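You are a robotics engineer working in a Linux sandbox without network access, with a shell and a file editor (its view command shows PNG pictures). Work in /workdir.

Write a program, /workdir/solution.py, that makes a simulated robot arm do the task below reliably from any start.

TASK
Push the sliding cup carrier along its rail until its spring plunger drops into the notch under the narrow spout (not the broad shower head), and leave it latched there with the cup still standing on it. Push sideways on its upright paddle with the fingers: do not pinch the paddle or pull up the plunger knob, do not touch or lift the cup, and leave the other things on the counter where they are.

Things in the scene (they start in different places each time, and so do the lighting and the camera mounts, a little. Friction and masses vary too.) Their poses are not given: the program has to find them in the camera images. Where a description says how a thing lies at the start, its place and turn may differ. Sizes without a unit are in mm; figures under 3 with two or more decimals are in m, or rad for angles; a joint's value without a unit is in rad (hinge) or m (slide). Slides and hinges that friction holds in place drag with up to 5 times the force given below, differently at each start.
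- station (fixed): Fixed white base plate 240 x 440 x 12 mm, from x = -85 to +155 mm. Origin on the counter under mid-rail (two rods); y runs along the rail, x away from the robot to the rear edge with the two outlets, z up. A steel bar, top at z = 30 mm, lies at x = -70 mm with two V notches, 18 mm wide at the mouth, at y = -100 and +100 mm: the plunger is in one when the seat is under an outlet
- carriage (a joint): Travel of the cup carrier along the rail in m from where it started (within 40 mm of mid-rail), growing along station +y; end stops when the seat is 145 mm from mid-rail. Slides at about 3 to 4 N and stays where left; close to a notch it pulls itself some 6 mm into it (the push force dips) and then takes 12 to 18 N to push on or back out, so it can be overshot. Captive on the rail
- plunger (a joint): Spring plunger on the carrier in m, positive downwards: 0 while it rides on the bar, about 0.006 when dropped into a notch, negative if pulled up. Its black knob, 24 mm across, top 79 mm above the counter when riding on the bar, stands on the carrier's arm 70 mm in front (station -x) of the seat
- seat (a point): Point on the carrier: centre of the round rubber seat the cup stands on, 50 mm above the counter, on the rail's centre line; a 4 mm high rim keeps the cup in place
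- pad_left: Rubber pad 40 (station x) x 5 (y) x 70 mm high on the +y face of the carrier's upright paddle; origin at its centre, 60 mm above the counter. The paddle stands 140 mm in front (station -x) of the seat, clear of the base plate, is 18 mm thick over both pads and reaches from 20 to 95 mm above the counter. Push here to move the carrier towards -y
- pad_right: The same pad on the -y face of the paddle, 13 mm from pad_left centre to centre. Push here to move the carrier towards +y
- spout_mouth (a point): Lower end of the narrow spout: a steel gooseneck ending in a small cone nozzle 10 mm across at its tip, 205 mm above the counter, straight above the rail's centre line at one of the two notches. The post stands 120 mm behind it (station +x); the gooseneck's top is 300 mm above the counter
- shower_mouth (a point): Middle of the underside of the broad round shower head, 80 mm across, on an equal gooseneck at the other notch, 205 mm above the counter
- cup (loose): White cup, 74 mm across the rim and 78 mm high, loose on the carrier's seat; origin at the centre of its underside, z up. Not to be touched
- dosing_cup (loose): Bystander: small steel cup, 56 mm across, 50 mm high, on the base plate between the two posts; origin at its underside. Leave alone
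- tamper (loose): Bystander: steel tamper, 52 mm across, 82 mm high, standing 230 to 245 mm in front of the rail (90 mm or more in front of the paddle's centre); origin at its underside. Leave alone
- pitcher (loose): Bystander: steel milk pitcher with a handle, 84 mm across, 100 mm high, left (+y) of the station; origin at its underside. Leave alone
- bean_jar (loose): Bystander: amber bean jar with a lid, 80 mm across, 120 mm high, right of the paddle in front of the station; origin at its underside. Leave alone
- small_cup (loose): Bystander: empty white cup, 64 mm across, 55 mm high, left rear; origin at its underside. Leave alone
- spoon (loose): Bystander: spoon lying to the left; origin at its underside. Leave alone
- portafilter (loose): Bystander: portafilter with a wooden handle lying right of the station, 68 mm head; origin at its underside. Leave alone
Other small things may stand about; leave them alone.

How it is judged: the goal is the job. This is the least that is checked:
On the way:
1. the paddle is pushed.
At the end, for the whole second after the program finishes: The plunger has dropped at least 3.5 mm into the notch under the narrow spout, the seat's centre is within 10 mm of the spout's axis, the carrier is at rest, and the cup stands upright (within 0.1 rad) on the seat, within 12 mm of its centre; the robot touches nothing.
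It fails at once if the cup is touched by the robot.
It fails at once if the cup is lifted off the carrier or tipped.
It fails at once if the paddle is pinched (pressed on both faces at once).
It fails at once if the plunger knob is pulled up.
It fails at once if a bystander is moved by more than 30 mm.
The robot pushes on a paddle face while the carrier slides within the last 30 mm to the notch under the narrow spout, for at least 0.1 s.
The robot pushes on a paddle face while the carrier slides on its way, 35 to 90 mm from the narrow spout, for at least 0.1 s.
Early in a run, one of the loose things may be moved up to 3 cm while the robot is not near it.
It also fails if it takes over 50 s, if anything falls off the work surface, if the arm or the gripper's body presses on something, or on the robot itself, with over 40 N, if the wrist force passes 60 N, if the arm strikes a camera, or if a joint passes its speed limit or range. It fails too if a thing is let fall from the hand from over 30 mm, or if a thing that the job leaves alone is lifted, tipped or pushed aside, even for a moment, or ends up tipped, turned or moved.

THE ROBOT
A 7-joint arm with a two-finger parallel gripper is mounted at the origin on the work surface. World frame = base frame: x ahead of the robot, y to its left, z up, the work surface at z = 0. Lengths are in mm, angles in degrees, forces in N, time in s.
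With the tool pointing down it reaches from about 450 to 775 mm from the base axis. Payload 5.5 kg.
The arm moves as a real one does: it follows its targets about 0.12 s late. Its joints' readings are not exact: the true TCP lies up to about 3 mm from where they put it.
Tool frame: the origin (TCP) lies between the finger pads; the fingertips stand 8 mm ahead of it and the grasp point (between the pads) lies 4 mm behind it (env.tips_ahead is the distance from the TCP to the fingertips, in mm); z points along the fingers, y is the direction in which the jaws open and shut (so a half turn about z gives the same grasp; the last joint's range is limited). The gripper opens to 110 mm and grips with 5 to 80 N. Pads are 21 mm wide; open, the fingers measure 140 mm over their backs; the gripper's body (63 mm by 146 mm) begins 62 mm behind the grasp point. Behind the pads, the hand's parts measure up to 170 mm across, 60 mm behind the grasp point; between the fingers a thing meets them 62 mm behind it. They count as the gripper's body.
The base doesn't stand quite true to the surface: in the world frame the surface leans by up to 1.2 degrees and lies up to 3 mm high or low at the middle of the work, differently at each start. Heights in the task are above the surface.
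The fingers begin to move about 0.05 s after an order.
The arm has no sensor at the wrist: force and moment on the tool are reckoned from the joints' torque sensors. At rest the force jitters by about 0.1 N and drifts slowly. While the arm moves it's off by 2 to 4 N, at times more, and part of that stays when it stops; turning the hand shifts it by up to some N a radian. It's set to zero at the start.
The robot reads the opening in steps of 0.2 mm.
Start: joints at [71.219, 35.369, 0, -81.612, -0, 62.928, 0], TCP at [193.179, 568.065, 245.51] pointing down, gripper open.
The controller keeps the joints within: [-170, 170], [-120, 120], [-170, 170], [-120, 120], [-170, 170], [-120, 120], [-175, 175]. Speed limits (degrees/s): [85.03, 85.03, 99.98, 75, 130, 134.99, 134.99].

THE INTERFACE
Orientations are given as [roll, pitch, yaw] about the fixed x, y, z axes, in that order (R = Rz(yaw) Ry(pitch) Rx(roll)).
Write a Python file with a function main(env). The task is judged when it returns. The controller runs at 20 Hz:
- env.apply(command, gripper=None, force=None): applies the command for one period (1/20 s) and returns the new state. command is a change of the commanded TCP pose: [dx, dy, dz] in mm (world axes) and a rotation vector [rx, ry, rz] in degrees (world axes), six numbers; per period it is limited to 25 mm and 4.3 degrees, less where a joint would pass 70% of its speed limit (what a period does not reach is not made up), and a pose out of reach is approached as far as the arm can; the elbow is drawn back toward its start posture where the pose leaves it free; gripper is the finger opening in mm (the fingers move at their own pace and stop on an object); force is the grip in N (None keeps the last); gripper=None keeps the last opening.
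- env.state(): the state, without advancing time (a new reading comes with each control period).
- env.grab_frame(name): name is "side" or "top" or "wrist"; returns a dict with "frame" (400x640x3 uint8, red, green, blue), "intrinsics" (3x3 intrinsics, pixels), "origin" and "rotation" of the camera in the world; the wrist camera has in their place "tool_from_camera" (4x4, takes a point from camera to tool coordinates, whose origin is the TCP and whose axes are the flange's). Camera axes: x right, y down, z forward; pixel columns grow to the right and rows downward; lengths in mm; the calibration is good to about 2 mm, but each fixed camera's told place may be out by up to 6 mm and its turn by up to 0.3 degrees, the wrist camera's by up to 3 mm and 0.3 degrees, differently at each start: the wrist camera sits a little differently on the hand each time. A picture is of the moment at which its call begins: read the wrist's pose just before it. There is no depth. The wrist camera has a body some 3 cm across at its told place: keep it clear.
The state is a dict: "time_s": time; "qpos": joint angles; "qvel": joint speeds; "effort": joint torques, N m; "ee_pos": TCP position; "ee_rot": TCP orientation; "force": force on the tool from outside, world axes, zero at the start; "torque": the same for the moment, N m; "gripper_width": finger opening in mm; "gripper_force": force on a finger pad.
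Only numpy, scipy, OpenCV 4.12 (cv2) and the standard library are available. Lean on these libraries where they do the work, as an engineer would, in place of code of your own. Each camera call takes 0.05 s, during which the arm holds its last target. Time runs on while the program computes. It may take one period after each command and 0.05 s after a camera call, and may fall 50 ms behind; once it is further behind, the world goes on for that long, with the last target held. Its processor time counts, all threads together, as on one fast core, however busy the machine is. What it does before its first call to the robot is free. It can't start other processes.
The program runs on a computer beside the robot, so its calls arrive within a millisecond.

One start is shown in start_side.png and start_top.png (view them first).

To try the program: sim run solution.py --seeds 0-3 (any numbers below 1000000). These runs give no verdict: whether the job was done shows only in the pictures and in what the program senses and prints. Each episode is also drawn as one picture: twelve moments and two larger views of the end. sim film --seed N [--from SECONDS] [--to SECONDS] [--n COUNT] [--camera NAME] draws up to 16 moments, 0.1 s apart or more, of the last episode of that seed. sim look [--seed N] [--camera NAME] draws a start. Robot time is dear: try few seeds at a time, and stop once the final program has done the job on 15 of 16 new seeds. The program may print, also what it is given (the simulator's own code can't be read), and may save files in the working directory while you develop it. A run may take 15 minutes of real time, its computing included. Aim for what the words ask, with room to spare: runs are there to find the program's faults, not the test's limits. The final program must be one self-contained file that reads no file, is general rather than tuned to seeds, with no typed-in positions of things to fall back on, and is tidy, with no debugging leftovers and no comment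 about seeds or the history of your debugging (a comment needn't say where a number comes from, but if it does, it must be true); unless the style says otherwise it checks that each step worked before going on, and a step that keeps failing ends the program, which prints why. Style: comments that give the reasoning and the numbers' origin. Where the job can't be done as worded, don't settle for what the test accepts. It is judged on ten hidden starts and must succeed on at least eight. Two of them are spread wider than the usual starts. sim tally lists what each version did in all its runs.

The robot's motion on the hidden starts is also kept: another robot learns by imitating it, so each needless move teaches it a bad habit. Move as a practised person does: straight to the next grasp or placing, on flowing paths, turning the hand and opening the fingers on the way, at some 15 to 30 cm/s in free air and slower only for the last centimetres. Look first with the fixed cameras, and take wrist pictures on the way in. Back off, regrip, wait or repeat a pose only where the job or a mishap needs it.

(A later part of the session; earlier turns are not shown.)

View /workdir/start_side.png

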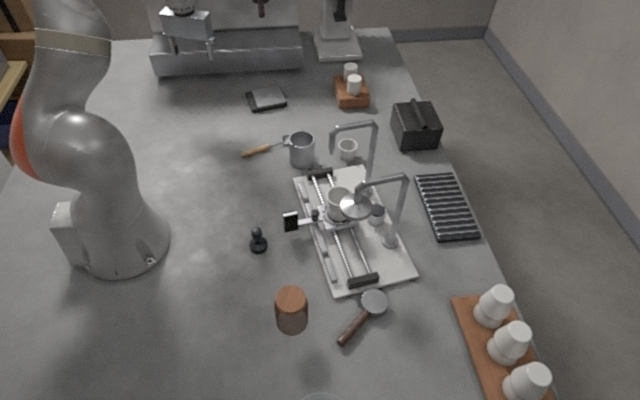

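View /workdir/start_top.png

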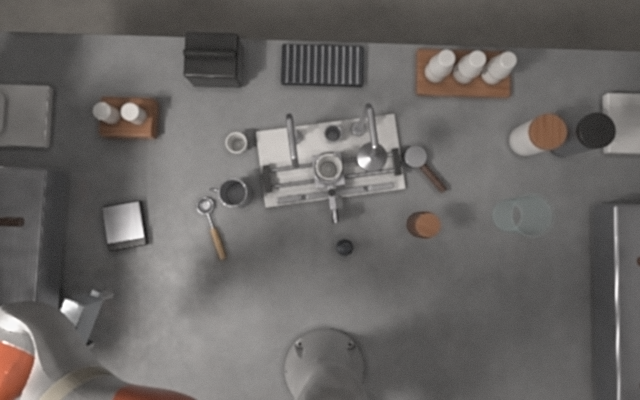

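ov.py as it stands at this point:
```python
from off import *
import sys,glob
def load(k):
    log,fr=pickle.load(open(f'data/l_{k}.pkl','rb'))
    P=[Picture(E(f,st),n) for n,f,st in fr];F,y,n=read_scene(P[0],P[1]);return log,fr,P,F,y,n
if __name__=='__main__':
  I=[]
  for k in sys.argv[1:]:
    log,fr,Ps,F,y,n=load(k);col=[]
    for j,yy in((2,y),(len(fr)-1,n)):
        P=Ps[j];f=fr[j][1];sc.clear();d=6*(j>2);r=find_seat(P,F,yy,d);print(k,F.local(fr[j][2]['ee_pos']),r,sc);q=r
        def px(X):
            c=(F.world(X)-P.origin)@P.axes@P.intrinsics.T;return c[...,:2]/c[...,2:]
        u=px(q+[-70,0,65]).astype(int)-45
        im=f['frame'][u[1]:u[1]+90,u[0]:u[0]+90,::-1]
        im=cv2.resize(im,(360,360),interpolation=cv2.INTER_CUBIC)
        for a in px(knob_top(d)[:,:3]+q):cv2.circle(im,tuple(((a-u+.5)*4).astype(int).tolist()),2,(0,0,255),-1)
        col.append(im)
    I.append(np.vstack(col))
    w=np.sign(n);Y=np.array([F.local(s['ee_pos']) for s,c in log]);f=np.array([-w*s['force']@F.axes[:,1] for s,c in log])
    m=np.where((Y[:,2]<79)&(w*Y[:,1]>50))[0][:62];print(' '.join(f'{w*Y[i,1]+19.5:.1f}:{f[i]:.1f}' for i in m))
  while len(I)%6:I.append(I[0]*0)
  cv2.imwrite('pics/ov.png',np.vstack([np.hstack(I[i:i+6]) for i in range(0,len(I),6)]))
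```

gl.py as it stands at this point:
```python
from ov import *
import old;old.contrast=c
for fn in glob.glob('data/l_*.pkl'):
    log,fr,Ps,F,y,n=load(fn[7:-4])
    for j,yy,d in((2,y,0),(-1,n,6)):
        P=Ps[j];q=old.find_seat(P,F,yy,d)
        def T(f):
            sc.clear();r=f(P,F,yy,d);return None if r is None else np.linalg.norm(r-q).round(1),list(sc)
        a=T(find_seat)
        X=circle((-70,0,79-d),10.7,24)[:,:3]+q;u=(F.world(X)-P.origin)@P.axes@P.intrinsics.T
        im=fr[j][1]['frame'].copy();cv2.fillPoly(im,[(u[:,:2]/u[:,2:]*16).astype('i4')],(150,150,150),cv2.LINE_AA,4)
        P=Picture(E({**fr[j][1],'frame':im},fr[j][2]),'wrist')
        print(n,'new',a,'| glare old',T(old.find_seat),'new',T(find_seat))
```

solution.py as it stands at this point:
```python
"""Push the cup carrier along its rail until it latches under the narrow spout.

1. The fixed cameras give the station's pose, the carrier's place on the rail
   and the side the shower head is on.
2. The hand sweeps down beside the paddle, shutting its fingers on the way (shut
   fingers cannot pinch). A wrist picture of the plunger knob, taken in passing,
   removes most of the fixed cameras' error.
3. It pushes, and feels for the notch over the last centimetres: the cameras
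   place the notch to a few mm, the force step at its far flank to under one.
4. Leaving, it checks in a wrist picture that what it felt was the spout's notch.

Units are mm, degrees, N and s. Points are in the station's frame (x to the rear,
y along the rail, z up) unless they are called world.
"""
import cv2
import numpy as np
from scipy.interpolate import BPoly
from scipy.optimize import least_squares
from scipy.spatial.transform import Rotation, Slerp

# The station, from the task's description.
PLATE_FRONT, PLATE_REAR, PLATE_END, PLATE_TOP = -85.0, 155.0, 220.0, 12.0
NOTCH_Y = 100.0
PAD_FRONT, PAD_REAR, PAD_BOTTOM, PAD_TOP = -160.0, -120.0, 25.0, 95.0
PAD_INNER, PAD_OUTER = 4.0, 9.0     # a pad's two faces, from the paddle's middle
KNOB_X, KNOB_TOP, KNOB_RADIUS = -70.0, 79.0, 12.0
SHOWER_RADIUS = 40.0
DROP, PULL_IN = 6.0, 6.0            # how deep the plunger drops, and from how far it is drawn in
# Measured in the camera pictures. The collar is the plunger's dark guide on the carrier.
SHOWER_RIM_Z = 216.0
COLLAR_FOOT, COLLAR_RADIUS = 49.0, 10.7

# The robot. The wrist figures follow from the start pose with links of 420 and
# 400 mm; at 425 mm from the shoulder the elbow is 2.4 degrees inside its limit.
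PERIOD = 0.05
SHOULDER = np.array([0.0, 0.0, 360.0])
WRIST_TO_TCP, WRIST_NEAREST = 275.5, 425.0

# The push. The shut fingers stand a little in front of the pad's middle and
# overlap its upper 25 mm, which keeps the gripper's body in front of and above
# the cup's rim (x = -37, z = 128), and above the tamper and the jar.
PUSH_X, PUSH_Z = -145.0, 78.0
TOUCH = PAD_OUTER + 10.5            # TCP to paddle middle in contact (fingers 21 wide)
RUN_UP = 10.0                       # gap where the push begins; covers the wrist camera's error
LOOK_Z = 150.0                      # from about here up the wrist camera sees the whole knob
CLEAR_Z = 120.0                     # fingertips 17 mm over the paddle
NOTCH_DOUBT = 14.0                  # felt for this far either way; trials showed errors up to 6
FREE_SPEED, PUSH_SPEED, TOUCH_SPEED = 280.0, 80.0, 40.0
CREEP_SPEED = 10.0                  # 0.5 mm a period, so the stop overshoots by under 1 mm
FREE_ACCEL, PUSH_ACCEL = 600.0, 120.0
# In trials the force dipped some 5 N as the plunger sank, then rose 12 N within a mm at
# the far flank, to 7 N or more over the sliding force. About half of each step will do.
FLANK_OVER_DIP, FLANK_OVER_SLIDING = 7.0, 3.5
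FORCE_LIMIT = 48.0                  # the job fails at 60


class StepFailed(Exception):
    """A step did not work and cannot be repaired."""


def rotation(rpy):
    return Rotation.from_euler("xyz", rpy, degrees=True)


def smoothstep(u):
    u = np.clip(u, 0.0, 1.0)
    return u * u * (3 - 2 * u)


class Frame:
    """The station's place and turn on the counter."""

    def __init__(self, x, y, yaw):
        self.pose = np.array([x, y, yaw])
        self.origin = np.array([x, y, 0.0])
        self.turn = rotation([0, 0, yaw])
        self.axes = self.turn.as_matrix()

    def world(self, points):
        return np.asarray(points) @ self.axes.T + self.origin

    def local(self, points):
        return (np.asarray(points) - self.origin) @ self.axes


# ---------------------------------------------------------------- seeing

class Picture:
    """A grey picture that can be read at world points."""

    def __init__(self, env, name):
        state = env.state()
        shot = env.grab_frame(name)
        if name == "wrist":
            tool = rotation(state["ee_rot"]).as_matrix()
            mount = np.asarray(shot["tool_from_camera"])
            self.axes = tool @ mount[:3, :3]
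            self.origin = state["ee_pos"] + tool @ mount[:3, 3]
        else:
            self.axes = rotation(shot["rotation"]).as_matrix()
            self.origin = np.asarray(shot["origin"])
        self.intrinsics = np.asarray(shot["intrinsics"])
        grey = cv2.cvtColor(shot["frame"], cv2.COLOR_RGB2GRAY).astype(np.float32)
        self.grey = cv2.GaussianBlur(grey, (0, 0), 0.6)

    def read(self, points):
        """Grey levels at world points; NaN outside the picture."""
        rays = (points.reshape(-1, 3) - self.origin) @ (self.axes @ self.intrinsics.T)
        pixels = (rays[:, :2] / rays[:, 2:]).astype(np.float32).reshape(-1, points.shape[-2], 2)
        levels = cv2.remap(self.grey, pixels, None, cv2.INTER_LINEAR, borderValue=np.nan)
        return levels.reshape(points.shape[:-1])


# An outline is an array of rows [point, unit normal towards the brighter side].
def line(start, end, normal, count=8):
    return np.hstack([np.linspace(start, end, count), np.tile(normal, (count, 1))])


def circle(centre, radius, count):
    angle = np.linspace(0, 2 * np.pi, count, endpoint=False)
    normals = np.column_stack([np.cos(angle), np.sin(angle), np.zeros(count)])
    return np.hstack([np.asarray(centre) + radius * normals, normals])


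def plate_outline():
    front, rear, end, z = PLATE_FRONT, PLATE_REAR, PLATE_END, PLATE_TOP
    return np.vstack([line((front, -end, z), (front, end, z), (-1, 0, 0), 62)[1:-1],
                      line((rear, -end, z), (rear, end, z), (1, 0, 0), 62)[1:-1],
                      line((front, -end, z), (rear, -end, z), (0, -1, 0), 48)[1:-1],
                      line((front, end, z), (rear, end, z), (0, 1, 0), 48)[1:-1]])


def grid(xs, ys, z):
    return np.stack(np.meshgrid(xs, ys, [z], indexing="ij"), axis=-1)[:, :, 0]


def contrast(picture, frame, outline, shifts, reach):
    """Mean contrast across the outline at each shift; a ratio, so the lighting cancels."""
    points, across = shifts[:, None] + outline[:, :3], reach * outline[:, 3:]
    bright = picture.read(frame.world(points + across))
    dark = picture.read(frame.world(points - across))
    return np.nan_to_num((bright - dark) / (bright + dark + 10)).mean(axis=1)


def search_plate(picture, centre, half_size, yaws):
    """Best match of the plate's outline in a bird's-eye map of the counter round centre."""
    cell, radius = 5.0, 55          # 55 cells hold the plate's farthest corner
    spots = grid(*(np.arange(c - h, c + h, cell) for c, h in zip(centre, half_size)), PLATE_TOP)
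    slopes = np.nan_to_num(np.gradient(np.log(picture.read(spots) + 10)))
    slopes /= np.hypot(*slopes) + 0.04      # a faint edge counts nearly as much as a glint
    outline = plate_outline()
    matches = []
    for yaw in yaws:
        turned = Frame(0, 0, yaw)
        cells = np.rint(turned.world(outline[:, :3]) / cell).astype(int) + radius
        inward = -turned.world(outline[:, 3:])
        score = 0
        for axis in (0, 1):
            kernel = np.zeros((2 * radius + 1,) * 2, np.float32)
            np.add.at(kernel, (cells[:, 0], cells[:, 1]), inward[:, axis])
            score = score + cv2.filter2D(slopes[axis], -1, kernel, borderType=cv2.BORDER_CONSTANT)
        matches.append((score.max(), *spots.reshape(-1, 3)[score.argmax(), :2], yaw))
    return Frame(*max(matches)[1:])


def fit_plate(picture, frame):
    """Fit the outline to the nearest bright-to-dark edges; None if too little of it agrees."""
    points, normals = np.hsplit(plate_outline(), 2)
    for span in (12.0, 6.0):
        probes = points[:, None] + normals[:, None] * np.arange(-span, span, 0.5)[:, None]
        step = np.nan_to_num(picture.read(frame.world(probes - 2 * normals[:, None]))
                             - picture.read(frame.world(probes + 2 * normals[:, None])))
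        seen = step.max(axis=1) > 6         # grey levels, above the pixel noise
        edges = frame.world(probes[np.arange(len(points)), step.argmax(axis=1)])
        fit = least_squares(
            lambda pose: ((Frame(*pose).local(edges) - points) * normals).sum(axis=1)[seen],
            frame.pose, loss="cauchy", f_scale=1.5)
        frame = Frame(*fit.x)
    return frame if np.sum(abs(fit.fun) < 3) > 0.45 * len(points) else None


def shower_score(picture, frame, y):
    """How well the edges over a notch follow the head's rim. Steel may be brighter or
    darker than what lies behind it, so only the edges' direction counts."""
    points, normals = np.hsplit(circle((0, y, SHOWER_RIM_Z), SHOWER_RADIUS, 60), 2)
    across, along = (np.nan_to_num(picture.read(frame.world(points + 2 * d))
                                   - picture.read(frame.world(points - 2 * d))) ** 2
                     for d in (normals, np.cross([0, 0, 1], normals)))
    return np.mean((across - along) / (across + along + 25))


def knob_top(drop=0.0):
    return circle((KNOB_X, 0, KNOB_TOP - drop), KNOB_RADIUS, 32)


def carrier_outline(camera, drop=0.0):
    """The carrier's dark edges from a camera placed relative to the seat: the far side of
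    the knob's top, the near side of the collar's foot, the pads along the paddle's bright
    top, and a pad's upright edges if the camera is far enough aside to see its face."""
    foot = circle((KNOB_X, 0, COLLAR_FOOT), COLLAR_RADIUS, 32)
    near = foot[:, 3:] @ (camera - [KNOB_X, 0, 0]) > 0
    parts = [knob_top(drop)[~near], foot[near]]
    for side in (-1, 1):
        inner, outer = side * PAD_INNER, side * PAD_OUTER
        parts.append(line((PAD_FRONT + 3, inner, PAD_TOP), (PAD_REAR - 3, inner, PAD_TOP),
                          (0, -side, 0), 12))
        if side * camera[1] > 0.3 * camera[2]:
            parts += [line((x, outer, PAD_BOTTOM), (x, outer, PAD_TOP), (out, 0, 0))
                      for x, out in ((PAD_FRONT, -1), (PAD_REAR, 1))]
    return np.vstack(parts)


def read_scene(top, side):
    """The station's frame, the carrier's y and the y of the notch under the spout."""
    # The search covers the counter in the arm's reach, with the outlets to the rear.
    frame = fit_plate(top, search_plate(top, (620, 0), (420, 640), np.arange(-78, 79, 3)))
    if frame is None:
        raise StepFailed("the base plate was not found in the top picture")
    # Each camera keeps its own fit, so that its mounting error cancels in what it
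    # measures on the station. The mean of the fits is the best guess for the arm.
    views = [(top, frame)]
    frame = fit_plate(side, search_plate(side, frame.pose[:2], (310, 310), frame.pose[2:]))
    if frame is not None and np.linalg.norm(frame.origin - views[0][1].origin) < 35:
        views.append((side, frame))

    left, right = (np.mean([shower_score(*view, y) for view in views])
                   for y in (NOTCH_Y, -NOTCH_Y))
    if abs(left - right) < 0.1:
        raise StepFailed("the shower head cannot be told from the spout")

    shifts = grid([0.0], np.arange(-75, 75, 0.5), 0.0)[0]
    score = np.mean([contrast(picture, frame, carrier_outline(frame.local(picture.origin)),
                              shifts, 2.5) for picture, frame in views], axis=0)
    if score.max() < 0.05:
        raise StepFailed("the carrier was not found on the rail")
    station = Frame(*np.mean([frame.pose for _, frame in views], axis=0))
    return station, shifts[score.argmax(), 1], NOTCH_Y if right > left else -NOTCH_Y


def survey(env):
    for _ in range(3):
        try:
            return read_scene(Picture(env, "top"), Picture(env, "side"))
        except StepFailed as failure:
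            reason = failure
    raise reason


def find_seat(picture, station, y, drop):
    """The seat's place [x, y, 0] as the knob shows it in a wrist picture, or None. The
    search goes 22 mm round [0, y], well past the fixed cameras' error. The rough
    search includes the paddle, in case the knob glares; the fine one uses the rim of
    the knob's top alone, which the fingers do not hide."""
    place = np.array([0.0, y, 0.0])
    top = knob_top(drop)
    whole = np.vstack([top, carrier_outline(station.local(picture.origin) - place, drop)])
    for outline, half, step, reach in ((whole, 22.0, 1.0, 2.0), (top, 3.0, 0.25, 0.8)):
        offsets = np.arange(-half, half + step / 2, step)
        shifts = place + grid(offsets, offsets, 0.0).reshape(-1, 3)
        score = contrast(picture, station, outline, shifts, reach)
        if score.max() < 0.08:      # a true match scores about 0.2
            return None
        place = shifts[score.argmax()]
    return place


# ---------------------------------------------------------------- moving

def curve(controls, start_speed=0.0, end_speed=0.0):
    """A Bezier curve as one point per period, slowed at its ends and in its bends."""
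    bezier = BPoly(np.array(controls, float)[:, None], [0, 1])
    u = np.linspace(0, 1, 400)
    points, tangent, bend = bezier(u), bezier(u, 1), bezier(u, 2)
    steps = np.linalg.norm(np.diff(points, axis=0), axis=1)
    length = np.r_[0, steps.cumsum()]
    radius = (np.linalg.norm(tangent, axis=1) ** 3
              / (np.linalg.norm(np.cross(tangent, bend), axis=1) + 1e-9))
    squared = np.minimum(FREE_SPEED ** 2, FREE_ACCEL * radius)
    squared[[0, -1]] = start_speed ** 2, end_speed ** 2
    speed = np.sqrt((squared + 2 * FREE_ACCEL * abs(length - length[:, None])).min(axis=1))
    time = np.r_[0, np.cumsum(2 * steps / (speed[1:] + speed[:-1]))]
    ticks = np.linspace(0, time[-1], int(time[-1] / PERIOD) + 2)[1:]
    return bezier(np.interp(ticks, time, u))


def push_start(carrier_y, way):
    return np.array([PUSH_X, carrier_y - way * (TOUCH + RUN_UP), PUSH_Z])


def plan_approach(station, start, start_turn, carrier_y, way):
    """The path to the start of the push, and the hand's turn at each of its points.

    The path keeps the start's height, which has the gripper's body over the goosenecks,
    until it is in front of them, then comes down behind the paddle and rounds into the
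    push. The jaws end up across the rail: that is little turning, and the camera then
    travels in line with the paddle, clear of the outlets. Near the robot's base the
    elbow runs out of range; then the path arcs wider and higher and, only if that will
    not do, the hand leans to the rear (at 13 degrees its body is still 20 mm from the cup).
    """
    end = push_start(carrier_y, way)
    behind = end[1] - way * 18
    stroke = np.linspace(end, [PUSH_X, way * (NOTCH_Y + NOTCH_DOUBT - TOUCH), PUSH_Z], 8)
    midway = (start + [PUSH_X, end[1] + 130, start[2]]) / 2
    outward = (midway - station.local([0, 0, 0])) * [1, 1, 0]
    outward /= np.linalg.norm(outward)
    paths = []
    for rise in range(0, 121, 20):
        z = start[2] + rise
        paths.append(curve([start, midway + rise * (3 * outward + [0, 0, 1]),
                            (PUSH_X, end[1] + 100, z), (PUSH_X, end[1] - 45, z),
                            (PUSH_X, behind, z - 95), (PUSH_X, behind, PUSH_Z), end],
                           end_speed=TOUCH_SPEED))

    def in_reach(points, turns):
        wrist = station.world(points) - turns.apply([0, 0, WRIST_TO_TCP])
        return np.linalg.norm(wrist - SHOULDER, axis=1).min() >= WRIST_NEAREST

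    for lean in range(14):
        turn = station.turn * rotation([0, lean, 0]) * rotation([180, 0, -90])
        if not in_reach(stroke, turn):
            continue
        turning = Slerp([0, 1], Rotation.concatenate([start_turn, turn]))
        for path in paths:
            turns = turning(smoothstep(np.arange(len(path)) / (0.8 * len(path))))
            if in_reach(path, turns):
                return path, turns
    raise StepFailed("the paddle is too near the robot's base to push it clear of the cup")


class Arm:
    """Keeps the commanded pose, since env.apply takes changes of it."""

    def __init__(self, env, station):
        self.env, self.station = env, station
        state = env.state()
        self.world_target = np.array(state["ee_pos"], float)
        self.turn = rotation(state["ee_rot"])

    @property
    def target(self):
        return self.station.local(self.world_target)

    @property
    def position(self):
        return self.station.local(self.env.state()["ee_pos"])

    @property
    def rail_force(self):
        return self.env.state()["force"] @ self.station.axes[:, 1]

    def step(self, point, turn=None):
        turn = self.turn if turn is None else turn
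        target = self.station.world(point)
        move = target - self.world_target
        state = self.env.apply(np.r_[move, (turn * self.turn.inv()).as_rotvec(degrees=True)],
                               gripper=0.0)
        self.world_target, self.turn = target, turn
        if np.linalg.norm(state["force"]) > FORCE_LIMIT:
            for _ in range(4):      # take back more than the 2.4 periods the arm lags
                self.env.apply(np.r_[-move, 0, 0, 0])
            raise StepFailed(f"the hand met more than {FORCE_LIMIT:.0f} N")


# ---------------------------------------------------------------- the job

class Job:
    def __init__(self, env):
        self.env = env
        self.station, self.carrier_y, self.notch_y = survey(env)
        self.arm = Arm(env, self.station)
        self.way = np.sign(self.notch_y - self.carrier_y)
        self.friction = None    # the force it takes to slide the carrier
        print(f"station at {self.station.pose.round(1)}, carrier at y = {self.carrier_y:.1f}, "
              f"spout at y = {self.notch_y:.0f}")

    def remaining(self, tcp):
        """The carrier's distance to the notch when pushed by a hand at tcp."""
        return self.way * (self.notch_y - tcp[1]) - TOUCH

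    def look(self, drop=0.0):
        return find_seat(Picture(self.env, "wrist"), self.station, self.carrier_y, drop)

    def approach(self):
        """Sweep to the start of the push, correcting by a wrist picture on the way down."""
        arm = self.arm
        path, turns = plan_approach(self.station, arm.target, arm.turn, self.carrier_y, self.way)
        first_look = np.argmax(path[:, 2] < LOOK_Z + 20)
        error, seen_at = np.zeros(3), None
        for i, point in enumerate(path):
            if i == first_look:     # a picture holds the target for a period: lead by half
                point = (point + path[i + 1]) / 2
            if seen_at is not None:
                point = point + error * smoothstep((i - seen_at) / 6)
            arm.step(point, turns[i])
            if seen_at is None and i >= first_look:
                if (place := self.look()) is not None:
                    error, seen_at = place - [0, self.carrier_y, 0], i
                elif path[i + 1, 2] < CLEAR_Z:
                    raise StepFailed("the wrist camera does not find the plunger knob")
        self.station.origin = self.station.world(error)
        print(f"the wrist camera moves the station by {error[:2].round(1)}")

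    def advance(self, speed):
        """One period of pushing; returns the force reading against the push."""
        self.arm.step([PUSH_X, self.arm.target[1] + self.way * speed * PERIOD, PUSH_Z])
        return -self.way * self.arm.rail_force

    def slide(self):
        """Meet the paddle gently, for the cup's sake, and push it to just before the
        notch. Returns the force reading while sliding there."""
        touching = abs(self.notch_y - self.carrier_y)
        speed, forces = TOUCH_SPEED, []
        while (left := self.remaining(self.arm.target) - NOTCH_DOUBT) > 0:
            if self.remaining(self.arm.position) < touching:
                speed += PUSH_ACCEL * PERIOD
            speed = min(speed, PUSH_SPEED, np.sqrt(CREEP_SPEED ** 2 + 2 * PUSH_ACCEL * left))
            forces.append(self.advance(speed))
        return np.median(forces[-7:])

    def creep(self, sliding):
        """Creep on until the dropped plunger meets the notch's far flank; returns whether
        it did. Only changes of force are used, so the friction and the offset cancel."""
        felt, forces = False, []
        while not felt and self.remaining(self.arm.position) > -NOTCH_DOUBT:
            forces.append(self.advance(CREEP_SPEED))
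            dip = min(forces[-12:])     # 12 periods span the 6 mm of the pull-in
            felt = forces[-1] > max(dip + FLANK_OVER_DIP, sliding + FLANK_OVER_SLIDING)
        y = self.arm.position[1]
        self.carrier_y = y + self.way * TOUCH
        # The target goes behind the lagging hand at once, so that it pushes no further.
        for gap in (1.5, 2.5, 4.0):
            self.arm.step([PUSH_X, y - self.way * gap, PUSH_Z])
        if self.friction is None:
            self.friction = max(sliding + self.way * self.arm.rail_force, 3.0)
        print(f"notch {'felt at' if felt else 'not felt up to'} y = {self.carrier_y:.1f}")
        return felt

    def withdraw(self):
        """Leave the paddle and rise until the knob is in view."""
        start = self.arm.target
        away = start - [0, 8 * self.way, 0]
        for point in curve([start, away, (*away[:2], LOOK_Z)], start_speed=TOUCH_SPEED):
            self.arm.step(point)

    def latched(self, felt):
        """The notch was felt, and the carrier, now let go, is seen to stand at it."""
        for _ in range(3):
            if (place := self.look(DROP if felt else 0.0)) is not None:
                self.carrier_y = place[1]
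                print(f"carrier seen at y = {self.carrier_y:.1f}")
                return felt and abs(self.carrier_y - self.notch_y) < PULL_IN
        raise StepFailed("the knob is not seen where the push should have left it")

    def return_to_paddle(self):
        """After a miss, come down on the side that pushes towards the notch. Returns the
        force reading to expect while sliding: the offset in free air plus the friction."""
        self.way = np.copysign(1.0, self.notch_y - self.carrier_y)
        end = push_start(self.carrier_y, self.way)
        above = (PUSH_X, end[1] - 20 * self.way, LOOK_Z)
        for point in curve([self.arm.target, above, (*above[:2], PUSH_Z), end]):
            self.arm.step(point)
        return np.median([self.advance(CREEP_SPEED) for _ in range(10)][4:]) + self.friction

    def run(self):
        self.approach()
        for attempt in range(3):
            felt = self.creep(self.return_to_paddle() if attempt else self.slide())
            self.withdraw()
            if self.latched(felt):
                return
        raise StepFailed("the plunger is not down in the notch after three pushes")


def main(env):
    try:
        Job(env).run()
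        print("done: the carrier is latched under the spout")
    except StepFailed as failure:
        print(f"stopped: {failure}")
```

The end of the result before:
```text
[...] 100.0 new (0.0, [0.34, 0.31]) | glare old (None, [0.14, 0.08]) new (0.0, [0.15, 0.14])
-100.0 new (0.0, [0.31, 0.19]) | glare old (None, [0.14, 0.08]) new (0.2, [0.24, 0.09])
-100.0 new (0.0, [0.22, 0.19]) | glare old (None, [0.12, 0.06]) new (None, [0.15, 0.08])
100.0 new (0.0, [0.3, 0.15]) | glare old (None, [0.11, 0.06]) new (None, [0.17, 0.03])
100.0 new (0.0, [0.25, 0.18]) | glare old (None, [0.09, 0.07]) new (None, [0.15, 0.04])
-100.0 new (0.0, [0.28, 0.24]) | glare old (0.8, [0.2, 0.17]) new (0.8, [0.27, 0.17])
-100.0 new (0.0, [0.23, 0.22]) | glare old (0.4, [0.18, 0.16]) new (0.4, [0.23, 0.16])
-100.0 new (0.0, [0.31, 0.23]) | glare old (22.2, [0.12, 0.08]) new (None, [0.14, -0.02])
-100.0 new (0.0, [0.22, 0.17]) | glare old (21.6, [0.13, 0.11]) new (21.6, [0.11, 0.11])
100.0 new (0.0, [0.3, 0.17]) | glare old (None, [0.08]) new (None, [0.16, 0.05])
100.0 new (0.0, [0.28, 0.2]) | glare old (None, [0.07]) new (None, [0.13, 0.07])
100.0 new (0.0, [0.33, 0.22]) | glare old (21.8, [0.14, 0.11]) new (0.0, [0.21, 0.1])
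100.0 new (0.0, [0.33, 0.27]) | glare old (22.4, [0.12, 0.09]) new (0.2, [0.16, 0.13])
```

```bash
cd /workdir; python3 - <<'E'
s=open('solution.py').read()
def rep(a,b):
    global s
    assert s.count(a)==1,a
    s=s.replace(a,b)
def between(a,b,new):
    global s
    i=s.index(a);j=s.index(b,i);s=s[:i]+new+s[j:]
between("def shower_score","def knob_top",'''def alignment(picture, frame, outline, shifts, reach):
    """How well the edges follow a level outline at each shift. Only their direction
    counts, since a shiny thing may be brighter or darker than what lies behind it."""
    points, normals = shifts[:, None] + outline[:, :3], reach * outline[:, 3:]
    across, along = (np.nan_to_num(picture.read(frame.world(points + d))
                                   - picture.read(frame.world(points - d))) ** 2
                     for d in (normals, np.cross([0, 0, 1], normals)))
    return np.mean((across - along) / (across + along + 25), axis=1)


''')
between("    left, right =","    if abs(left",'''    rim = circle((0, 0, SHOWER_RIM_Z), SHOWER_RADIUS, 60)
    notches = np.array([[0, NOTCH_Y, 0], [0, -NOTCH_Y, 0]])
    left, right = np.mean([alignment(*view, rim, notches, 2.0) for view in views], axis=0)
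''')
between("def find_seat","# ---------------------------------------------------------------- moving",'''def find_seat(picture, station, y, drop):
    """The seat's place [x, y, 0] in a wrist picture, or None. The search goes 20 mm round
    [0, y], past the fixed cameras' error. The knob's top can glare white, so its rim is
    also scored by direction alone."""
    offsets = np.arange(-20.0, 21.0)
    shifts = grid(offsets, y + offsets, 0.0).reshape(-1, 3)
    outline = carrier_outline(station.local(picture.origin) - [0, y, 0], drop)
    score = (contrast(picture, station, outline, shifts, 2.0)
             + alignment(picture, station, knob_top(drop), shifts, 1.2))
    return shifts[score.argmax()] if score.max() > 0.0 else None


''')
open('solution.py','w').write(s)
E
cat > gl.py <<'E'
from ov import *
import old
def T(P,F,y,d,q):
    o=np.arange(-20.,21);sh=grid(o,y+o,0.).reshape(-1,3)
    s=oc(P,F,carrier_outline(F.local(P.origin)-[0,y,0],d),sh,2.)+alignment(P,F,knob_top(d),sh,1.2)
    return np.linalg.norm(sh[s.argmax()]-q).round(1),s.max().round(2),s[np.linalg.norm(sh-q,axis=1)>5].max().round(2)
for fn in glob.glob('data/l_*.pkl'):
    log,fr,Ps,F,y,n=load(fn[7:-4])
    for j,yy,d in((2,y,0),(-1,n,6)):
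        P=Ps[j];q=old.find_seat(P,F,yy,d);t=time.process_time();o=[T(P,F,yy,d,q)];t=time.process_time()-t
        X=circle((-70,0,79-d),10.7,24)[:,:3]+q;u=(F.world(X)-P.origin)@P.axes@P.intrinsics.T
        for g in(120,200):
            im=fr[j][1]['frame'].copy();cv2.fillPoly(im,[(u[:,:2]/u[:,2:]*16).astype('i4')],(g,)*3,cv2.LINE_AA,4)
            o.append(T(Picture(E({**fr[j][1],'frame':im},fr[j][2]),'wrist'),F,yy,d,q))
        print(n,y,o,round(t,3))
E
python3 gl.py
```

```text
-100.0 27.0 [(0.7, 1.22, 0.37), (0.7, 0.95, 0.41), (0.7, 1.04, 0.37)] 0.146
-100.0 27.0 [(0.8, 0.83, 0.44), (1.8, 0.78, 0.4), (1.8, 0.84, 0.37)] 0.127
-100.0 -8.0 [(0.8, 1.01, 0.41), (1.5, 0.8, 0.43), (1.5, 0.98, 0.37)] 0.127
-100.0 -8.0 [(0.6, 0.91, 0.4), (0.6, 0.78, 0.43), (0.6, 0.8, 0.4)] 0.098
100.0 12.0 [(0.9, 1.13, 0.56), (1.3, 0.79, 0.51), (1.5, 0.87, 0.52)] 0.127
100.0 12.0 [(0.7, 1.12, 0.46), (0.7, 0.86, 0.39), (0.7, 0.89, 0.44)] 0.127
-100.0 -8.5 [(0.4, 0.98, 0.45), (0.4, 0.99, 0.45), (0.8, 0.89, 0.4)] 0.111
-100.0 -8.5 [(0.2, 0.94, 0.43), (1.2, 0.85, 0.4), (1.2, 0.87, 0.46)] 0.128
100.0 16.5 [(0.5, 0.99, 0.44), (1.1, 0.77, 0.44), (0.5, 0.9, 0.44)] 0.094
100.0 16.5 [(1.1, 0.98, 0.41), (1.5, 0.75, 0.37), (1.5, 0.85, 0.41)] 0.096
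-100.0 -4.5 [(1.3, 1.04, 0.46), (1.3, 1.16, 0.58), (1.3, 1.0, 0.54)] 0.128
-100.0 -4.5 [(1.6, 0.92, 0.59), (1.6, 0.95, 0.42), (1.2, 0.9, 0.36)] 0.127
-100.0 -11.0 [(0.8, 1.06, 0.47), (0.8, 0.96, 0.41), (0.4, 1.05, 0.4)] 0.108
-100.0 -11.0 [(0.7, 0.86, 0.39), (2.5, 0.66, 0.36), (0.7, 0.8, 0.34)] 0.11
100.0 -11.5 [(0.5, 0.99, 0.45), (1.8, 0.87, 0.44), (1.8, 0.9, 0.43)] 0.096
100.0 -11.5 [(0.7, 0.94, 0.5), (1.6, 0.8, 0.43), (0.7, 0.87, 0.49)] 0.098
100.0 -7.0 [(0.5, 1.05, 0.45), (1.1, 0.84, 0.43), (1.1, 0.9, 0.45)] 0.095
100.0 -7.0 [(0.6, 1.09, 0.47), (1.3, 0.73, 0.42), (0.9, 0.81, 0.48)] 0.081
```

```bash
cd /workdir; python3 - <<'E'
s=open('solution.py').read()
i=s.index("    offsets = np.arange(-20.0, 21.0)");j=s.index("# ---------------------------------------------------------------- moving")
s=s[:i]+'''    place = np.array([0.0, y, 0.0])
    outline = carrier_outline(station.local(picture.origin) - place, drop)
    for offsets in (np.linspace(-20, 20, 27), np.linspace(-1.5, 1.5, 7)):
        shifts = place + grid(offsets, offsets, 0.0).reshape(-1, 3)
        score = (contrast(picture, station, outline, shifts, 2.0)
                 + alignment(picture, station, knob_top(drop), shifts, 1.2))
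        place = shifts[score.argmax()]
    # In trial pictures the knob scored 0.8 to 1.2, anything else under 0.6.
    return place if score.max() > 0.6 else None


'''+s[j:]
open('solution.py','w').write(s)
s=open('gl.py').read()
s=s.replace("def T(P,F,y,d,q):\n","def T(P,F,y,d,q):\n    r=find_seat(P,F,y,d);return None if r is None else np.linalg.norm(r-q).round(1)\n")
open('gl.py','w').write(s)
E
python3 gl.py; cat solution.py
```

```text
-100.0 27.0 [0.5, 1.0, 0.4] 0.065
-100.0 27.0 [1.3, 1.3, 0.3] 0.063
-100.0 -8.0 [1.1, 1.5, 1.3] 0.064
-100.0 -8.0 [0.7, 1.2, 1.1] 0.05
100.0 12.0 [0.9, 1.1, 0.9] 0.046
100.0 12.0 [0.6, 0.8, 0.7] 0.035
-100.0 -8.5 [0.7, 0.5, 1.0] 0.034
-100.0 -8.5 [0.8, 0.8, 1.2] 0.077
100.0 16.5 [0.5, 1.6, 0.5] 0.064
100.0 16.5 [1.2, 1.7, 1.5] 0.079
-100.0 -4.5 [1.5, 1.3, 1.5] 0.064
-100.0 -4.5 [1.5, 2.3, 0.8] 0.064
-100.0 -11.0 [1.2, 1.2, 0.3] 0.051
-100.0 -11.0 [0.5, 1.0, 1.0] 0.048
100.0 -11.5 [0.2, 1.8, 0.7] 0.064
100.0 -11.5 [0.3, 0.6, 0.5] 0.065
100.0 -7.0 [0.2, 1.2, 1.2] 0.052
100.0 -7.0 [0.9, 2.6, 0.9] 0.047
"""Push the cup carrier along its rail until it latches under the narrow spout.

1. The fixed cameras give the station's pose, the carrier's place on the rail
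   and the side the shower head is on.
2. The hand sweeps down beside the paddle, shutting its fingers on the way (shut
   fingers cannot pinch). A wrist picture of the plunger knob, taken in passing,
   removes most of the fixed cameras' error.
3. It pushes, and feels for the notch over the last centimetres: the cameras
   place the notch to a few mm, the force step at its far flank to under one.
4. Leaving, it checks in a wrist picture that what it felt was the spout's notch.

Units are mm, degrees, N and s. Points are in the station's frame (x to the rear,
y along the rail, z up) unless they are called world.
"""
import cv2
import numpy as np
from scipy.interpolate import BPoly
from scipy.optimize import least_squares
from scipy.spatial.transform import Rotation, Slerp

# The station, from the task's description.
PLATE_FRONT, PLATE_REAR, PLATE_END, PLATE_TOP = -85.0, 155.0, 220.0, 12.0
NOTCH_Y = 100.0
PAD_FRONT, PAD_REAR, PAD_BOTTOM, PAD_TOP = -160.0, -120.0, 25.0, 95.0
PAD_INNER, PAD_OUTER = 4.0, 9.0     # a pad's two faces, from the paddle's middle
KNOB_X, KNOB_TOP, KNOB_RADIUS = -70.0, 79.0, 12.0
SHOWER_RADIUS = 40.0
DROP, PULL_IN = 6.0, 6.0            # how deep the plunger drops, and from how far it is drawn in
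# Measured in the camera pictures. The collar is the plunger's dark guide on the carrier.
SHOWER_RIM_Z = 216.0
COLLAR_FOOT, COLLAR_RADIUS = 49.0, 10.7

# The robot. The wrist figures follow from the start pose with links of 420 and
# 400 mm; at 425 mm from the shoulder the elbow is 2.4 degrees inside its limit.
PERIOD = 0.05
SHOULDER = np.array([0.0, 0.0, 360.0])
WRIST_TO_TCP, WRIST_NEAREST = 275.5, 425.0

# The push. The shut fingers stand a little in front of the pad's middle and
# overlap its upper 25 mm, which keeps the gripper's body in front of and above
# the cup's rim (x = -37, z = 128), and above the tamper and the jar.
PUSH_X, PUSH_Z = -145.0, 78.0
TOUCH = PAD_OUTER + 10.5            # TCP to paddle middle in contact (fingers 21 wide)
RUN_UP = 10.0                       # gap where the push begins; covers the wrist camera's error
LOOK_Z = 150.0                      # from about here up the wrist camera sees the whole knob
CLEAR_Z = 120.0                     # fingertips 17 mm over the paddle
NOTCH_DOUBT = 14.0                  # felt for this far either way; trials showed errors up to 6
FREE_SPEED, PUSH_SPEED, TOUCH_SPEED = 280.0, 80.0, 40.0
CREEP_SPEED = 10.0                  # 0.5 mm a period, so the stop overshoots by under 1 mm
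FREE_ACCEL, PUSH_ACCEL = 600.0, 120.0
# In trials the force dipped some 5 N as the plunger sank, then rose 12 N within a mm at
# the far flank, to 7 N or more over the sliding force. About half of each step will do.
FLANK_OVER_DIP, FLANK_OVER_SLIDING = 7.0, 3.5
FORCE_LIMIT = 48.0                  # the job fails at 60


class StepFailed(Exception):
    """A step did not work and cannot be repaired."""


def rotation(rpy):
    return Rotation.from_euler("xyz", rpy, degrees=True)


def smoothstep(u):
    u = np.clip(u, 0.0, 1.0)
    return u * u * (3 - 2 * u)


class Frame:
    """The station's place and turn on the counter."""

    def __init__(self, x, y, yaw):
        self.pose = np.array([x, y, yaw])
        self.origin = np.array([x, y, 0.0])
        self.turn = rotation([0, 0, yaw])
        self.axes = self.turn.as_matrix()

    def world(self, points):
        return np.asarray(points) @ self.axes.T + self.origin

    def local(self, points):
        return (np.asarray(points) - self.origin) @ self.axes


# ---------------------------------------------------------------- seeing

class Picture:
    """A grey picture that can be read at world points."""

    def __init__(self, env, name):
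        state = env.state()
        shot = env.grab_frame(name)
        if name == "wrist":
            tool = rotation(state["ee_rot"]).as_matrix()
            mount = np.asarray(shot["tool_from_camera"])
            self.axes = tool @ mount[:3, :3]
            self.origin = state["ee_pos"] + tool @ mount[:3, 3]
        else:
            self.axes = rotation(shot["rotation"]).as_matrix()
            self.origin = np.asarray(shot["origin"])
        self.intrinsics = np.asarray(shot["intrinsics"])
        grey = cv2.cvtColor(shot["frame"], cv2.COLOR_RGB2GRAY).astype(np.float32)
        self.grey = cv2.GaussianBlur(grey, (0, 0), 0.6)

    def read(self, points):
        """Grey levels at world points; NaN outside the picture."""
        rays = (points.reshape(-1, 3) - self.origin) @ (self.axes @ self.intrinsics.T)
        pixels = (rays[:, :2] / rays[:, 2:]).astype(np.float32).reshape(-1, points.shape[-2], 2)
        levels = cv2.remap(self.grey, pixels, None, cv2.INTER_LINEAR, borderValue=np.nan)
        return levels.reshape(points.shape[:-1])


# An outline is an array of rows [point, unit normal towards the brighter side].
def line(start, end, normal, count=8):
    return np.hstack([np.linspace(start, end, count), np.tile(normal, (count, 1))])


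def circle(centre, radius, count):
    angle = np.linspace(0, 2 * np.pi, count, endpoint=False)
    normals = np.column_stack([np.cos(angle), np.sin(angle), np.zeros(count)])
    return np.hstack([np.asarray(centre) + radius * normals, normals])


def plate_outline():
    front, rear, end, z = PLATE_FRONT, PLATE_REAR, PLATE_END, PLATE_TOP
    return np.vstack([line((front, -end, z), (front, end, z), (-1, 0, 0), 62)[1:-1],
                      line((rear, -end, z), (rear, end, z), (1, 0, 0), 62)[1:-1],
                      line((front, -end, z), (rear, -end, z), (0, -1, 0), 48)[1:-1],
                      line((front, end, z), (rear, end, z), (0, 1, 0), 48)[1:-1]])


def grid(xs, ys, z):
    return np.stack(np.meshgrid(xs, ys, [z], indexing="ij"), axis=-1)[:, :, 0]


def contrast(picture, frame, outline, shifts, reach):
    """Mean contrast across the outline at each shift; a ratio, so the lighting cancels."""
    points, across = shifts[:, None] + outline[:, :3], reach * outline[:, 3:]
    bright = picture.read(frame.world(points + across))
    dark = picture.read(frame.world(points - across))
    return np.nan_to_num((bright - dark) / (bright + dark + 10)).mean(axis=1)


def search_plate(picture, centre, half_size, yaws):
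    """Best match of the plate's outline in a bird's-eye map of the counter round centre."""
    cell, radius = 5.0, 55          # 55 cells hold the plate's farthest corner
    spots = grid(*(np.arange(c - h, c + h, cell) for c, h in zip(centre, half_size)), PLATE_TOP)
    slopes = np.nan_to_num(np.gradient(np.log(picture.read(spots) + 10)))
    slopes /= np.hypot(*slopes) + 0.04      # a faint edge counts nearly as much as a glint
    outline = plate_outline()
    matches = []
    for yaw in yaws:
        turned = Frame(0, 0, yaw)
        cells = np.rint(turned.world(outline[:, :3]) / cell).astype(int) + radius
        inward = -turned.world(outline[:, 3:])
        score = 0
        for axis in (0, 1):
            kernel = np.zeros((2 * radius + 1,) * 2, np.float32)
            np.add.at(kernel, (cells[:, 0], cells[:, 1]), inward[:, axis])
            score = score + cv2.filter2D(slopes[axis], -1, kernel, borderType=cv2.BORDER_CONSTANT)
        matches.append((score.max(), *spots.reshape(-1, 3)[score.argmax(), :2], yaw))
    return Frame(*max(matches)[1:])


def fit_plate(picture, frame):
    """Fit the outline to the nearest bright-to-dark edges; None if too little of it agrees."""
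    points, normals = np.hsplit(plate_outline(), 2)
    for span in (12.0, 6.0):
        probes = points[:, None] + normals[:, None] * np.arange(-span, span, 0.5)[:, None]
        step = np.nan_to_num(picture.read(frame.world(probes - 2 * normals[:, None]))
                             - picture.read(frame.world(probes + 2 * normals[:, None])))
        seen = step.max(axis=1) > 6         # grey levels, above the pixel noise
        edges = frame.world(probes[np.arange(len(points)), step.argmax(axis=1)])
        fit = least_squares(
            lambda pose: ((Frame(*pose).local(edges) - points) * normals).sum(axis=1)[seen],
            frame.pose, loss="cauchy", f_scale=1.5)
        frame = Frame(*fit.x)
    return frame if np.sum(abs(fit.fun) < 3) > 0.45 * len(points) else None


def alignment(picture, frame, outline, shifts, reach):
    """How well the edges follow a level outline at each shift. Only their direction
    counts, since a shiny thing may be brighter or darker than what lies behind it."""
    points, normals = shifts[:, None] + outline[:, :3], reach * outline[:, 3:]
    across, along = (np.nan_to_num(picture.read(frame.world(points + d))
                                   - picture.read(frame.world(points - d))) ** 2
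                     for d in (normals, np.cross([0, 0, 1], normals)))
    return np.mean((across - along) / (across + along + 25), axis=1)


def knob_top(drop=0.0):
    return circle((KNOB_X, 0, KNOB_TOP - drop), KNOB_RADIUS, 32)


def carrier_outline(camera, drop=0.0):
    """The carrier's dark edges from a camera placed relative to the seat: the far side of
    the knob's top, the near side of the collar's foot, the pads along the paddle's bright
    top, and a pad's upright edges if the camera is far enough aside to see its face."""
    foot = circle((KNOB_X, 0, COLLAR_FOOT), COLLAR_RADIUS, 32)
    near = foot[:, 3:] @ (camera - [KNOB_X, 0, 0]) > 0
    parts = [knob_top(drop)[~near], foot[near]]
    for side in (-1, 1):
        inner, outer = side * PAD_INNER, side * PAD_OUTER
        parts.append(line((PAD_FRONT + 3, inner, PAD_TOP), (PAD_REAR - 3, inner, PAD_TOP),
                          (0, -side, 0), 12))
        if side * camera[1] > 0.3 * camera[2]:
            parts += [line((x, outer, PAD_BOTTOM), (x, outer, PAD_TOP), (out, 0, 0))
                      for x, out in ((PAD_FRONT, -1), (PAD_REAR, 1))]
    return np.vstack(parts)


def read_scene(top, side):
    """The station's frame, the carrier's y and the y of the notch under the spout."""
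    # The search covers the counter in the arm's reach, with the outlets to the rear.
    frame = fit_plate(top, search_plate(top, (620, 0), (420, 640), np.arange(-78, 79, 3)))
    if frame is None:
        raise StepFailed("the base plate was not found in the top picture")
    # Each camera keeps its own fit, so that its mounting error cancels in what it
    # measures on the station. The mean of the fits is the best guess for the arm.
    views = [(top, frame)]
    frame = fit_plate(side, search_plate(side, frame.pose[:2], (310, 310), frame.pose[2:]))
    if frame is not None and np.linalg.norm(frame.origin - views[0][1].origin) < 35:
        views.append((side, frame))

    rim = circle((0, 0, SHOWER_RIM_Z), SHOWER_RADIUS, 60)
    notches = np.array([[0, NOTCH_Y, 0], [0, -NOTCH_Y, 0]])
    left, right = np.mean([alignment(*view, rim, notches, 2.0) for view in views], axis=0)
    if abs(left - right) < 0.1:
        raise StepFailed("the shower head cannot be told from the spout")

    shifts = grid([0.0], np.arange(-75, 75, 0.5), 0.0)[0]
    score = np.mean([contrast(picture, frame, carrier_outline(frame.local(picture.origin)),
                              shifts, 2.5) for picture, frame in views], axis=0)
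    if score.max() < 0.05:
        raise StepFailed("the carrier was not found on the rail")
    station = Frame(*np.mean([frame.pose for _, frame in views], axis=0))
    return station, shifts[score.argmax(), 1], NOTCH_Y if right > left else -NOTCH_Y


def survey(env):
    for _ in range(3):
        try:
            return read_scene(Picture(env, "top"), Picture(env, "side"))
        except StepFailed as failure:
            reason = failure
    raise reason


def find_seat(picture, station, y, drop):
    """The seat's place [x, y, 0] in a wrist picture, or None. The search goes 20 mm round
    [0, y], past the fixed cameras' error. The knob's top can glare white, so its rim is
    also scored by direction alone."""
    place = np.array([0.0, y, 0.0])
    outline = carrier_outline(station.local(picture.origin) - place, drop)
    for offsets in (np.linspace(-20, 20, 27), np.linspace(-1.5, 1.5, 7)):
        shifts = place + grid(offsets, offsets, 0.0).reshape(-1, 3)
        score = (contrast(picture, station, outline, shifts, 2.0)
                 + alignment(picture, station, knob_top(drop), shifts, 1.2))
        place = shifts[score.argmax()]
    # In trial pictures the knob scored 0.8 to 1.2, anything else under 0.6.
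    return place if score.max() > 0.6 else None


# ---------------------------------------------------------------- moving

def curve(controls, start_speed=0.0, end_speed=0.0):
    """A Bezier curve as one point per period, slowed at its ends and in its bends."""
    bezier = BPoly(np.array(controls, float)[:, None], [0, 1])
    u = np.linspace(0, 1, 400)
    points, tangent, bend = bezier(u), bezier(u, 1), bezier(u, 2)
    steps = np.linalg.norm(np.diff(points, axis=0), axis=1)
    length = np.r_[0, steps.cumsum()]
    radius = (np.linalg.norm(tangent, axis=1) ** 3
              / (np.linalg.norm(np.cross(tangent, bend), axis=1) + 1e-9))
    squared = np.minimum(FREE_SPEED ** 2, FREE_ACCEL * radius)
    squared[[0, -1]] = start_speed ** 2, end_speed ** 2
    speed = np.sqrt((squared + 2 * FREE_ACCEL * abs(length - length[:, None])).min(axis=1))
    time = np.r_[0, np.cumsum(2 * steps / (speed[1:] + speed[:-1]))]
    ticks = np.linspace(0, time[-1], int(time[-1] / PERIOD) + 2)[1:]
    return bezier(np.interp(ticks, time, u))


def push_start(carrier_y, way):
    return np.array([PUSH_X, carrier_y - way * (TOUCH + RUN_UP), PUSH_Z])


def plan_approach(station, start, start_turn, carrier_y, way):
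    """The path to the start of the push, and the hand's turn at each of its points.

    The path keeps the start's height, which has the gripper's body over the goosenecks,
    until it is in front of them, then comes down behind the paddle and rounds into the
    push. The jaws end up across the rail: that is little turning, and the camera then
    travels in line with the paddle, clear of the outlets. Near the robot's base the
    elbow runs out of range; then the path arcs wider and higher and, only if that will
    not do, the hand leans to the rear (at 13 degrees its body is still 20 mm from the cup).
    """
    end = push_start(carrier_y, way)
    behind = end[1] - way * 18
    stroke = np.linspace(end, [PUSH_X, way * (NOTCH_Y + NOTCH_DOUBT - TOUCH), PUSH_Z], 8)
    midway = (start + [PUSH_X, end[1] + 130, start[2]]) / 2
    outward = (midway - station.local([0, 0, 0])) * [1, 1, 0]
    outward /= np.linalg.norm(outward)
    paths = []
    for rise in range(0, 121, 20):
        z = start[2] + rise
        paths.append(curve([start, midway + rise * (3 * outward + [0, 0, 1]),
                            (PUSH_X, end[1] + 100, z), (PUSH_X, end[1] - 45, z),
                            (PUSH_X, behind, z - 95), (PUSH_X, behind, PUSH_Z), end],
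                           end_speed=TOUCH_SPEED))

    def in_reach(points, turns):
        wrist = station.world(points) - turns.apply([0, 0, WRIST_TO_TCP])
        return np.linalg.norm(wrist - SHOULDER, axis=1).min() >= WRIST_NEAREST

    for lean in range(14):
        turn = station.turn * rotation([0, lean, 0]) * rotation([180, 0, -90])
        if not in_reach(stroke, turn):
            continue
        turning = Slerp([0, 1], Rotation.concatenate([start_turn, turn]))
        for path in paths:
            turns = turning(smoothstep(np.arange(len(path)) / (0.8 * len(path))))
            if in_reach(path, turns):
                return path, turns
    raise StepFailed("the paddle is too near the robot's base to push it clear of the cup")


class Arm:
    """Keeps the commanded pose, since env.apply takes changes of it."""

    def __init__(self, env, station):
        self.env, self.station = env, station
        state = env.state()
        self.world_target = np.array(state["ee_pos"], float)
        self.turn = rotation(state["ee_rot"])

    @property
    def target(self):
        return self.station.local(self.world_target)

    @property
    def position(self):
        return self.station.local(self.env.state()["ee_pos"])

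    @property
    def rail_force(self):
        return self.env.state()["force"] @ self.station.axes[:, 1]

    def step(self, point, turn=None):
        turn = self.turn if turn is None else turn
        target = self.station.world(point)
        move = target - self.world_target
        state = self.env.apply(np.r_[move, (turn * self.turn.inv()).as_rotvec(degrees=True)],
                               gripper=0.0)
        self.world_target, self.turn = target, turn
        if np.linalg.norm(state["force"]) > FORCE_LIMIT:
            for _ in range(4):      # take back more than the 2.4 periods the arm lags
                self.env.apply(np.r_[-move, 0, 0, 0])
            raise StepFailed(f"the hand met more than {FORCE_LIMIT:.0f} N")


# ---------------------------------------------------------------- the job

class Job:
    def __init__(self, env):
        self.env = env
        self.station, self.carrier_y, self.notch_y = survey(env)
        self.arm = Arm(env, self.station)
        self.way = np.sign(self.notch_y - self.carrier_y)
        self.friction = None    # the force it takes to slide the carrier
        print(f"station at {self.station.pose.round(1)}, carrier at y = {self.carrier_y:.1f}, "
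              f"spout at y = {self.notch_y:.0f}")

    def remaining(self, tcp):
        """The carrier's distance to the notch when pushed by a hand at tcp."""
        return self.way * (self.notch_y - tcp[1]) - TOUCH

    def look(self, drop=0.0):
        return find_seat(Picture(self.env, "wrist"), self.station, self.carrier_y, drop)

    def approach(self):
        """Sweep to the start of the push, correcting by a wrist picture on the way down."""
        arm = self.arm
        path, turns = plan_approach(self.station, arm.target, arm.turn, self.carrier_y, self.way)
        first_look = np.argmax(path[:, 2] < LOOK_Z + 20)
        error, seen_at = np.zeros(3), None
        for i, point in enumerate(path):
            if i == first_look:     # a picture holds the target for a period: lead by half
                point = (point + path[i + 1]) / 2
            if seen_at is not None:
                point = point + error * smoothstep((i - seen_at) / 6)
            arm.step(point, turns[i])
            if seen_at is None and i >= first_look:
                if (place := self.look()) is not None:
                    error, seen_at = place - [0, self.carrier_y, 0], i
                elif path[i + 1, 2] < CLEAR_Z:
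                    raise StepFailed("the wrist camera does not find the plunger knob")
        self.station.origin = self.station.world(error)
        print(f"the wrist camera moves the station by {error[:2].round(1)}")

    def advance(self, speed):
        """One period of pushing; returns the force reading against the push."""
        self.arm.step([PUSH_X, self.arm.target[1] + self.way * speed * PERIOD, PUSH_Z])
        return -self.way * self.arm.rail_force

    def slide(self):
        """Meet the paddle gently, for the cup's sake, and push it to just before the
        notch. Returns the force reading while sliding there."""
        touching = abs(self.notch_y - self.carrier_y)
        speed, forces = TOUCH_SPEED, []
        while (left := self.remaining(self.arm.target) - NOTCH_DOUBT) > 0:
            if self.remaining(self.arm.position) < touching:
                speed += PUSH_ACCEL * PERIOD
            speed = min(speed, PUSH_SPEED, np.sqrt(CREEP_SPEED ** 2 + 2 * PUSH_ACCEL * left))
            forces.append(self.advance(speed))
        return np.median(forces[-7:])

    def creep(self, sliding):
        """Creep on until the dropped plunger meets the notch's far flank; returns whether
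        it did. Only changes of force are used, so the friction and the offset cancel."""
        felt, forces = False, []
        while not felt and self.remaining(self.arm.position) > -NOTCH_DOUBT:
            forces.append(self.advance(CREEP_SPEED))
            dip = min(forces[-12:])     # 12 periods span the 6 mm of the pull-in
            felt = forces[-1] > max(dip + FLANK_OVER_DIP, sliding + FLANK_OVER_SLIDING)
        y = self.arm.position[1]
        self.carrier_y = y + self.way * TOUCH
        # The target goes behind the lagging hand at once, so that it pushes no further.
        for gap in (1.5, 2.5, 4.0):
            self.arm.step([PUSH_X, y - self.way * gap, PUSH_Z])
        if self.friction is None:
            self.friction = max(sliding + self.way * self.arm.rail_force, 3.0)
        print(f"notch {'felt at' if felt else 'not felt up to'} y = {self.carrier_y:.1f}")
        return felt

    def withdraw(self):
        """Leave the paddle and rise until the knob is in view."""
        start = self.arm.target
        away = start - [0, 8 * self.way, 0]
        for point in curve([start, away, (*away[:2], LOOK_Z)], start_speed=TOUCH_SPEED):
            self.arm.step(point)

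    def latched(self, felt):
        """The notch was felt, and the carrier, now let go, is seen to stand at it."""
        for _ in range(3):
            if (place := self.look(DROP if felt else 0.0)) is not None:
                self.carrier_y = place[1]
                print(f"carrier seen at y = {self.carrier_y:.1f}")
                return felt and abs(self.carrier_y - self.notch_y) < PULL_IN
        raise StepFailed("the knob is not seen where the push should have left it")

    def return_to_paddle(self):
        """After a miss, come down on the side that pushes towards the notch. Returns the
        force reading to expect while sliding: the offset in free air plus the friction."""
        self.way = np.copysign(1.0, self.notch_y - self.carrier_y)
        end = push_start(self.carrier_y, self.way)
        above = (PUSH_X, end[1] - 20 * self.way, LOOK_Z)
        for point in curve([self.arm.target, above, (*above[:2], PUSH_Z), end]):
            self.arm.step(point)
        return np.median([self.advance(CREEP_SPEED) for _ in range(10)][4:]) + self.friction

    def run(self):
        self.approach()
        for attempt in range(3):
            felt = self.creep(self.return_to_paddle() if attempt else self.slide())
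            self.withdraw()
            if self.latched(felt):
                return
        raise StepFailed("the plunger is not down in the notch after three pushes")


def main(env):
    try:
        Job(env).run()
        print("done: the carrier is latched under the spout")
    except StepFailed as failure:
        print(f"stopped: {failure}")
```

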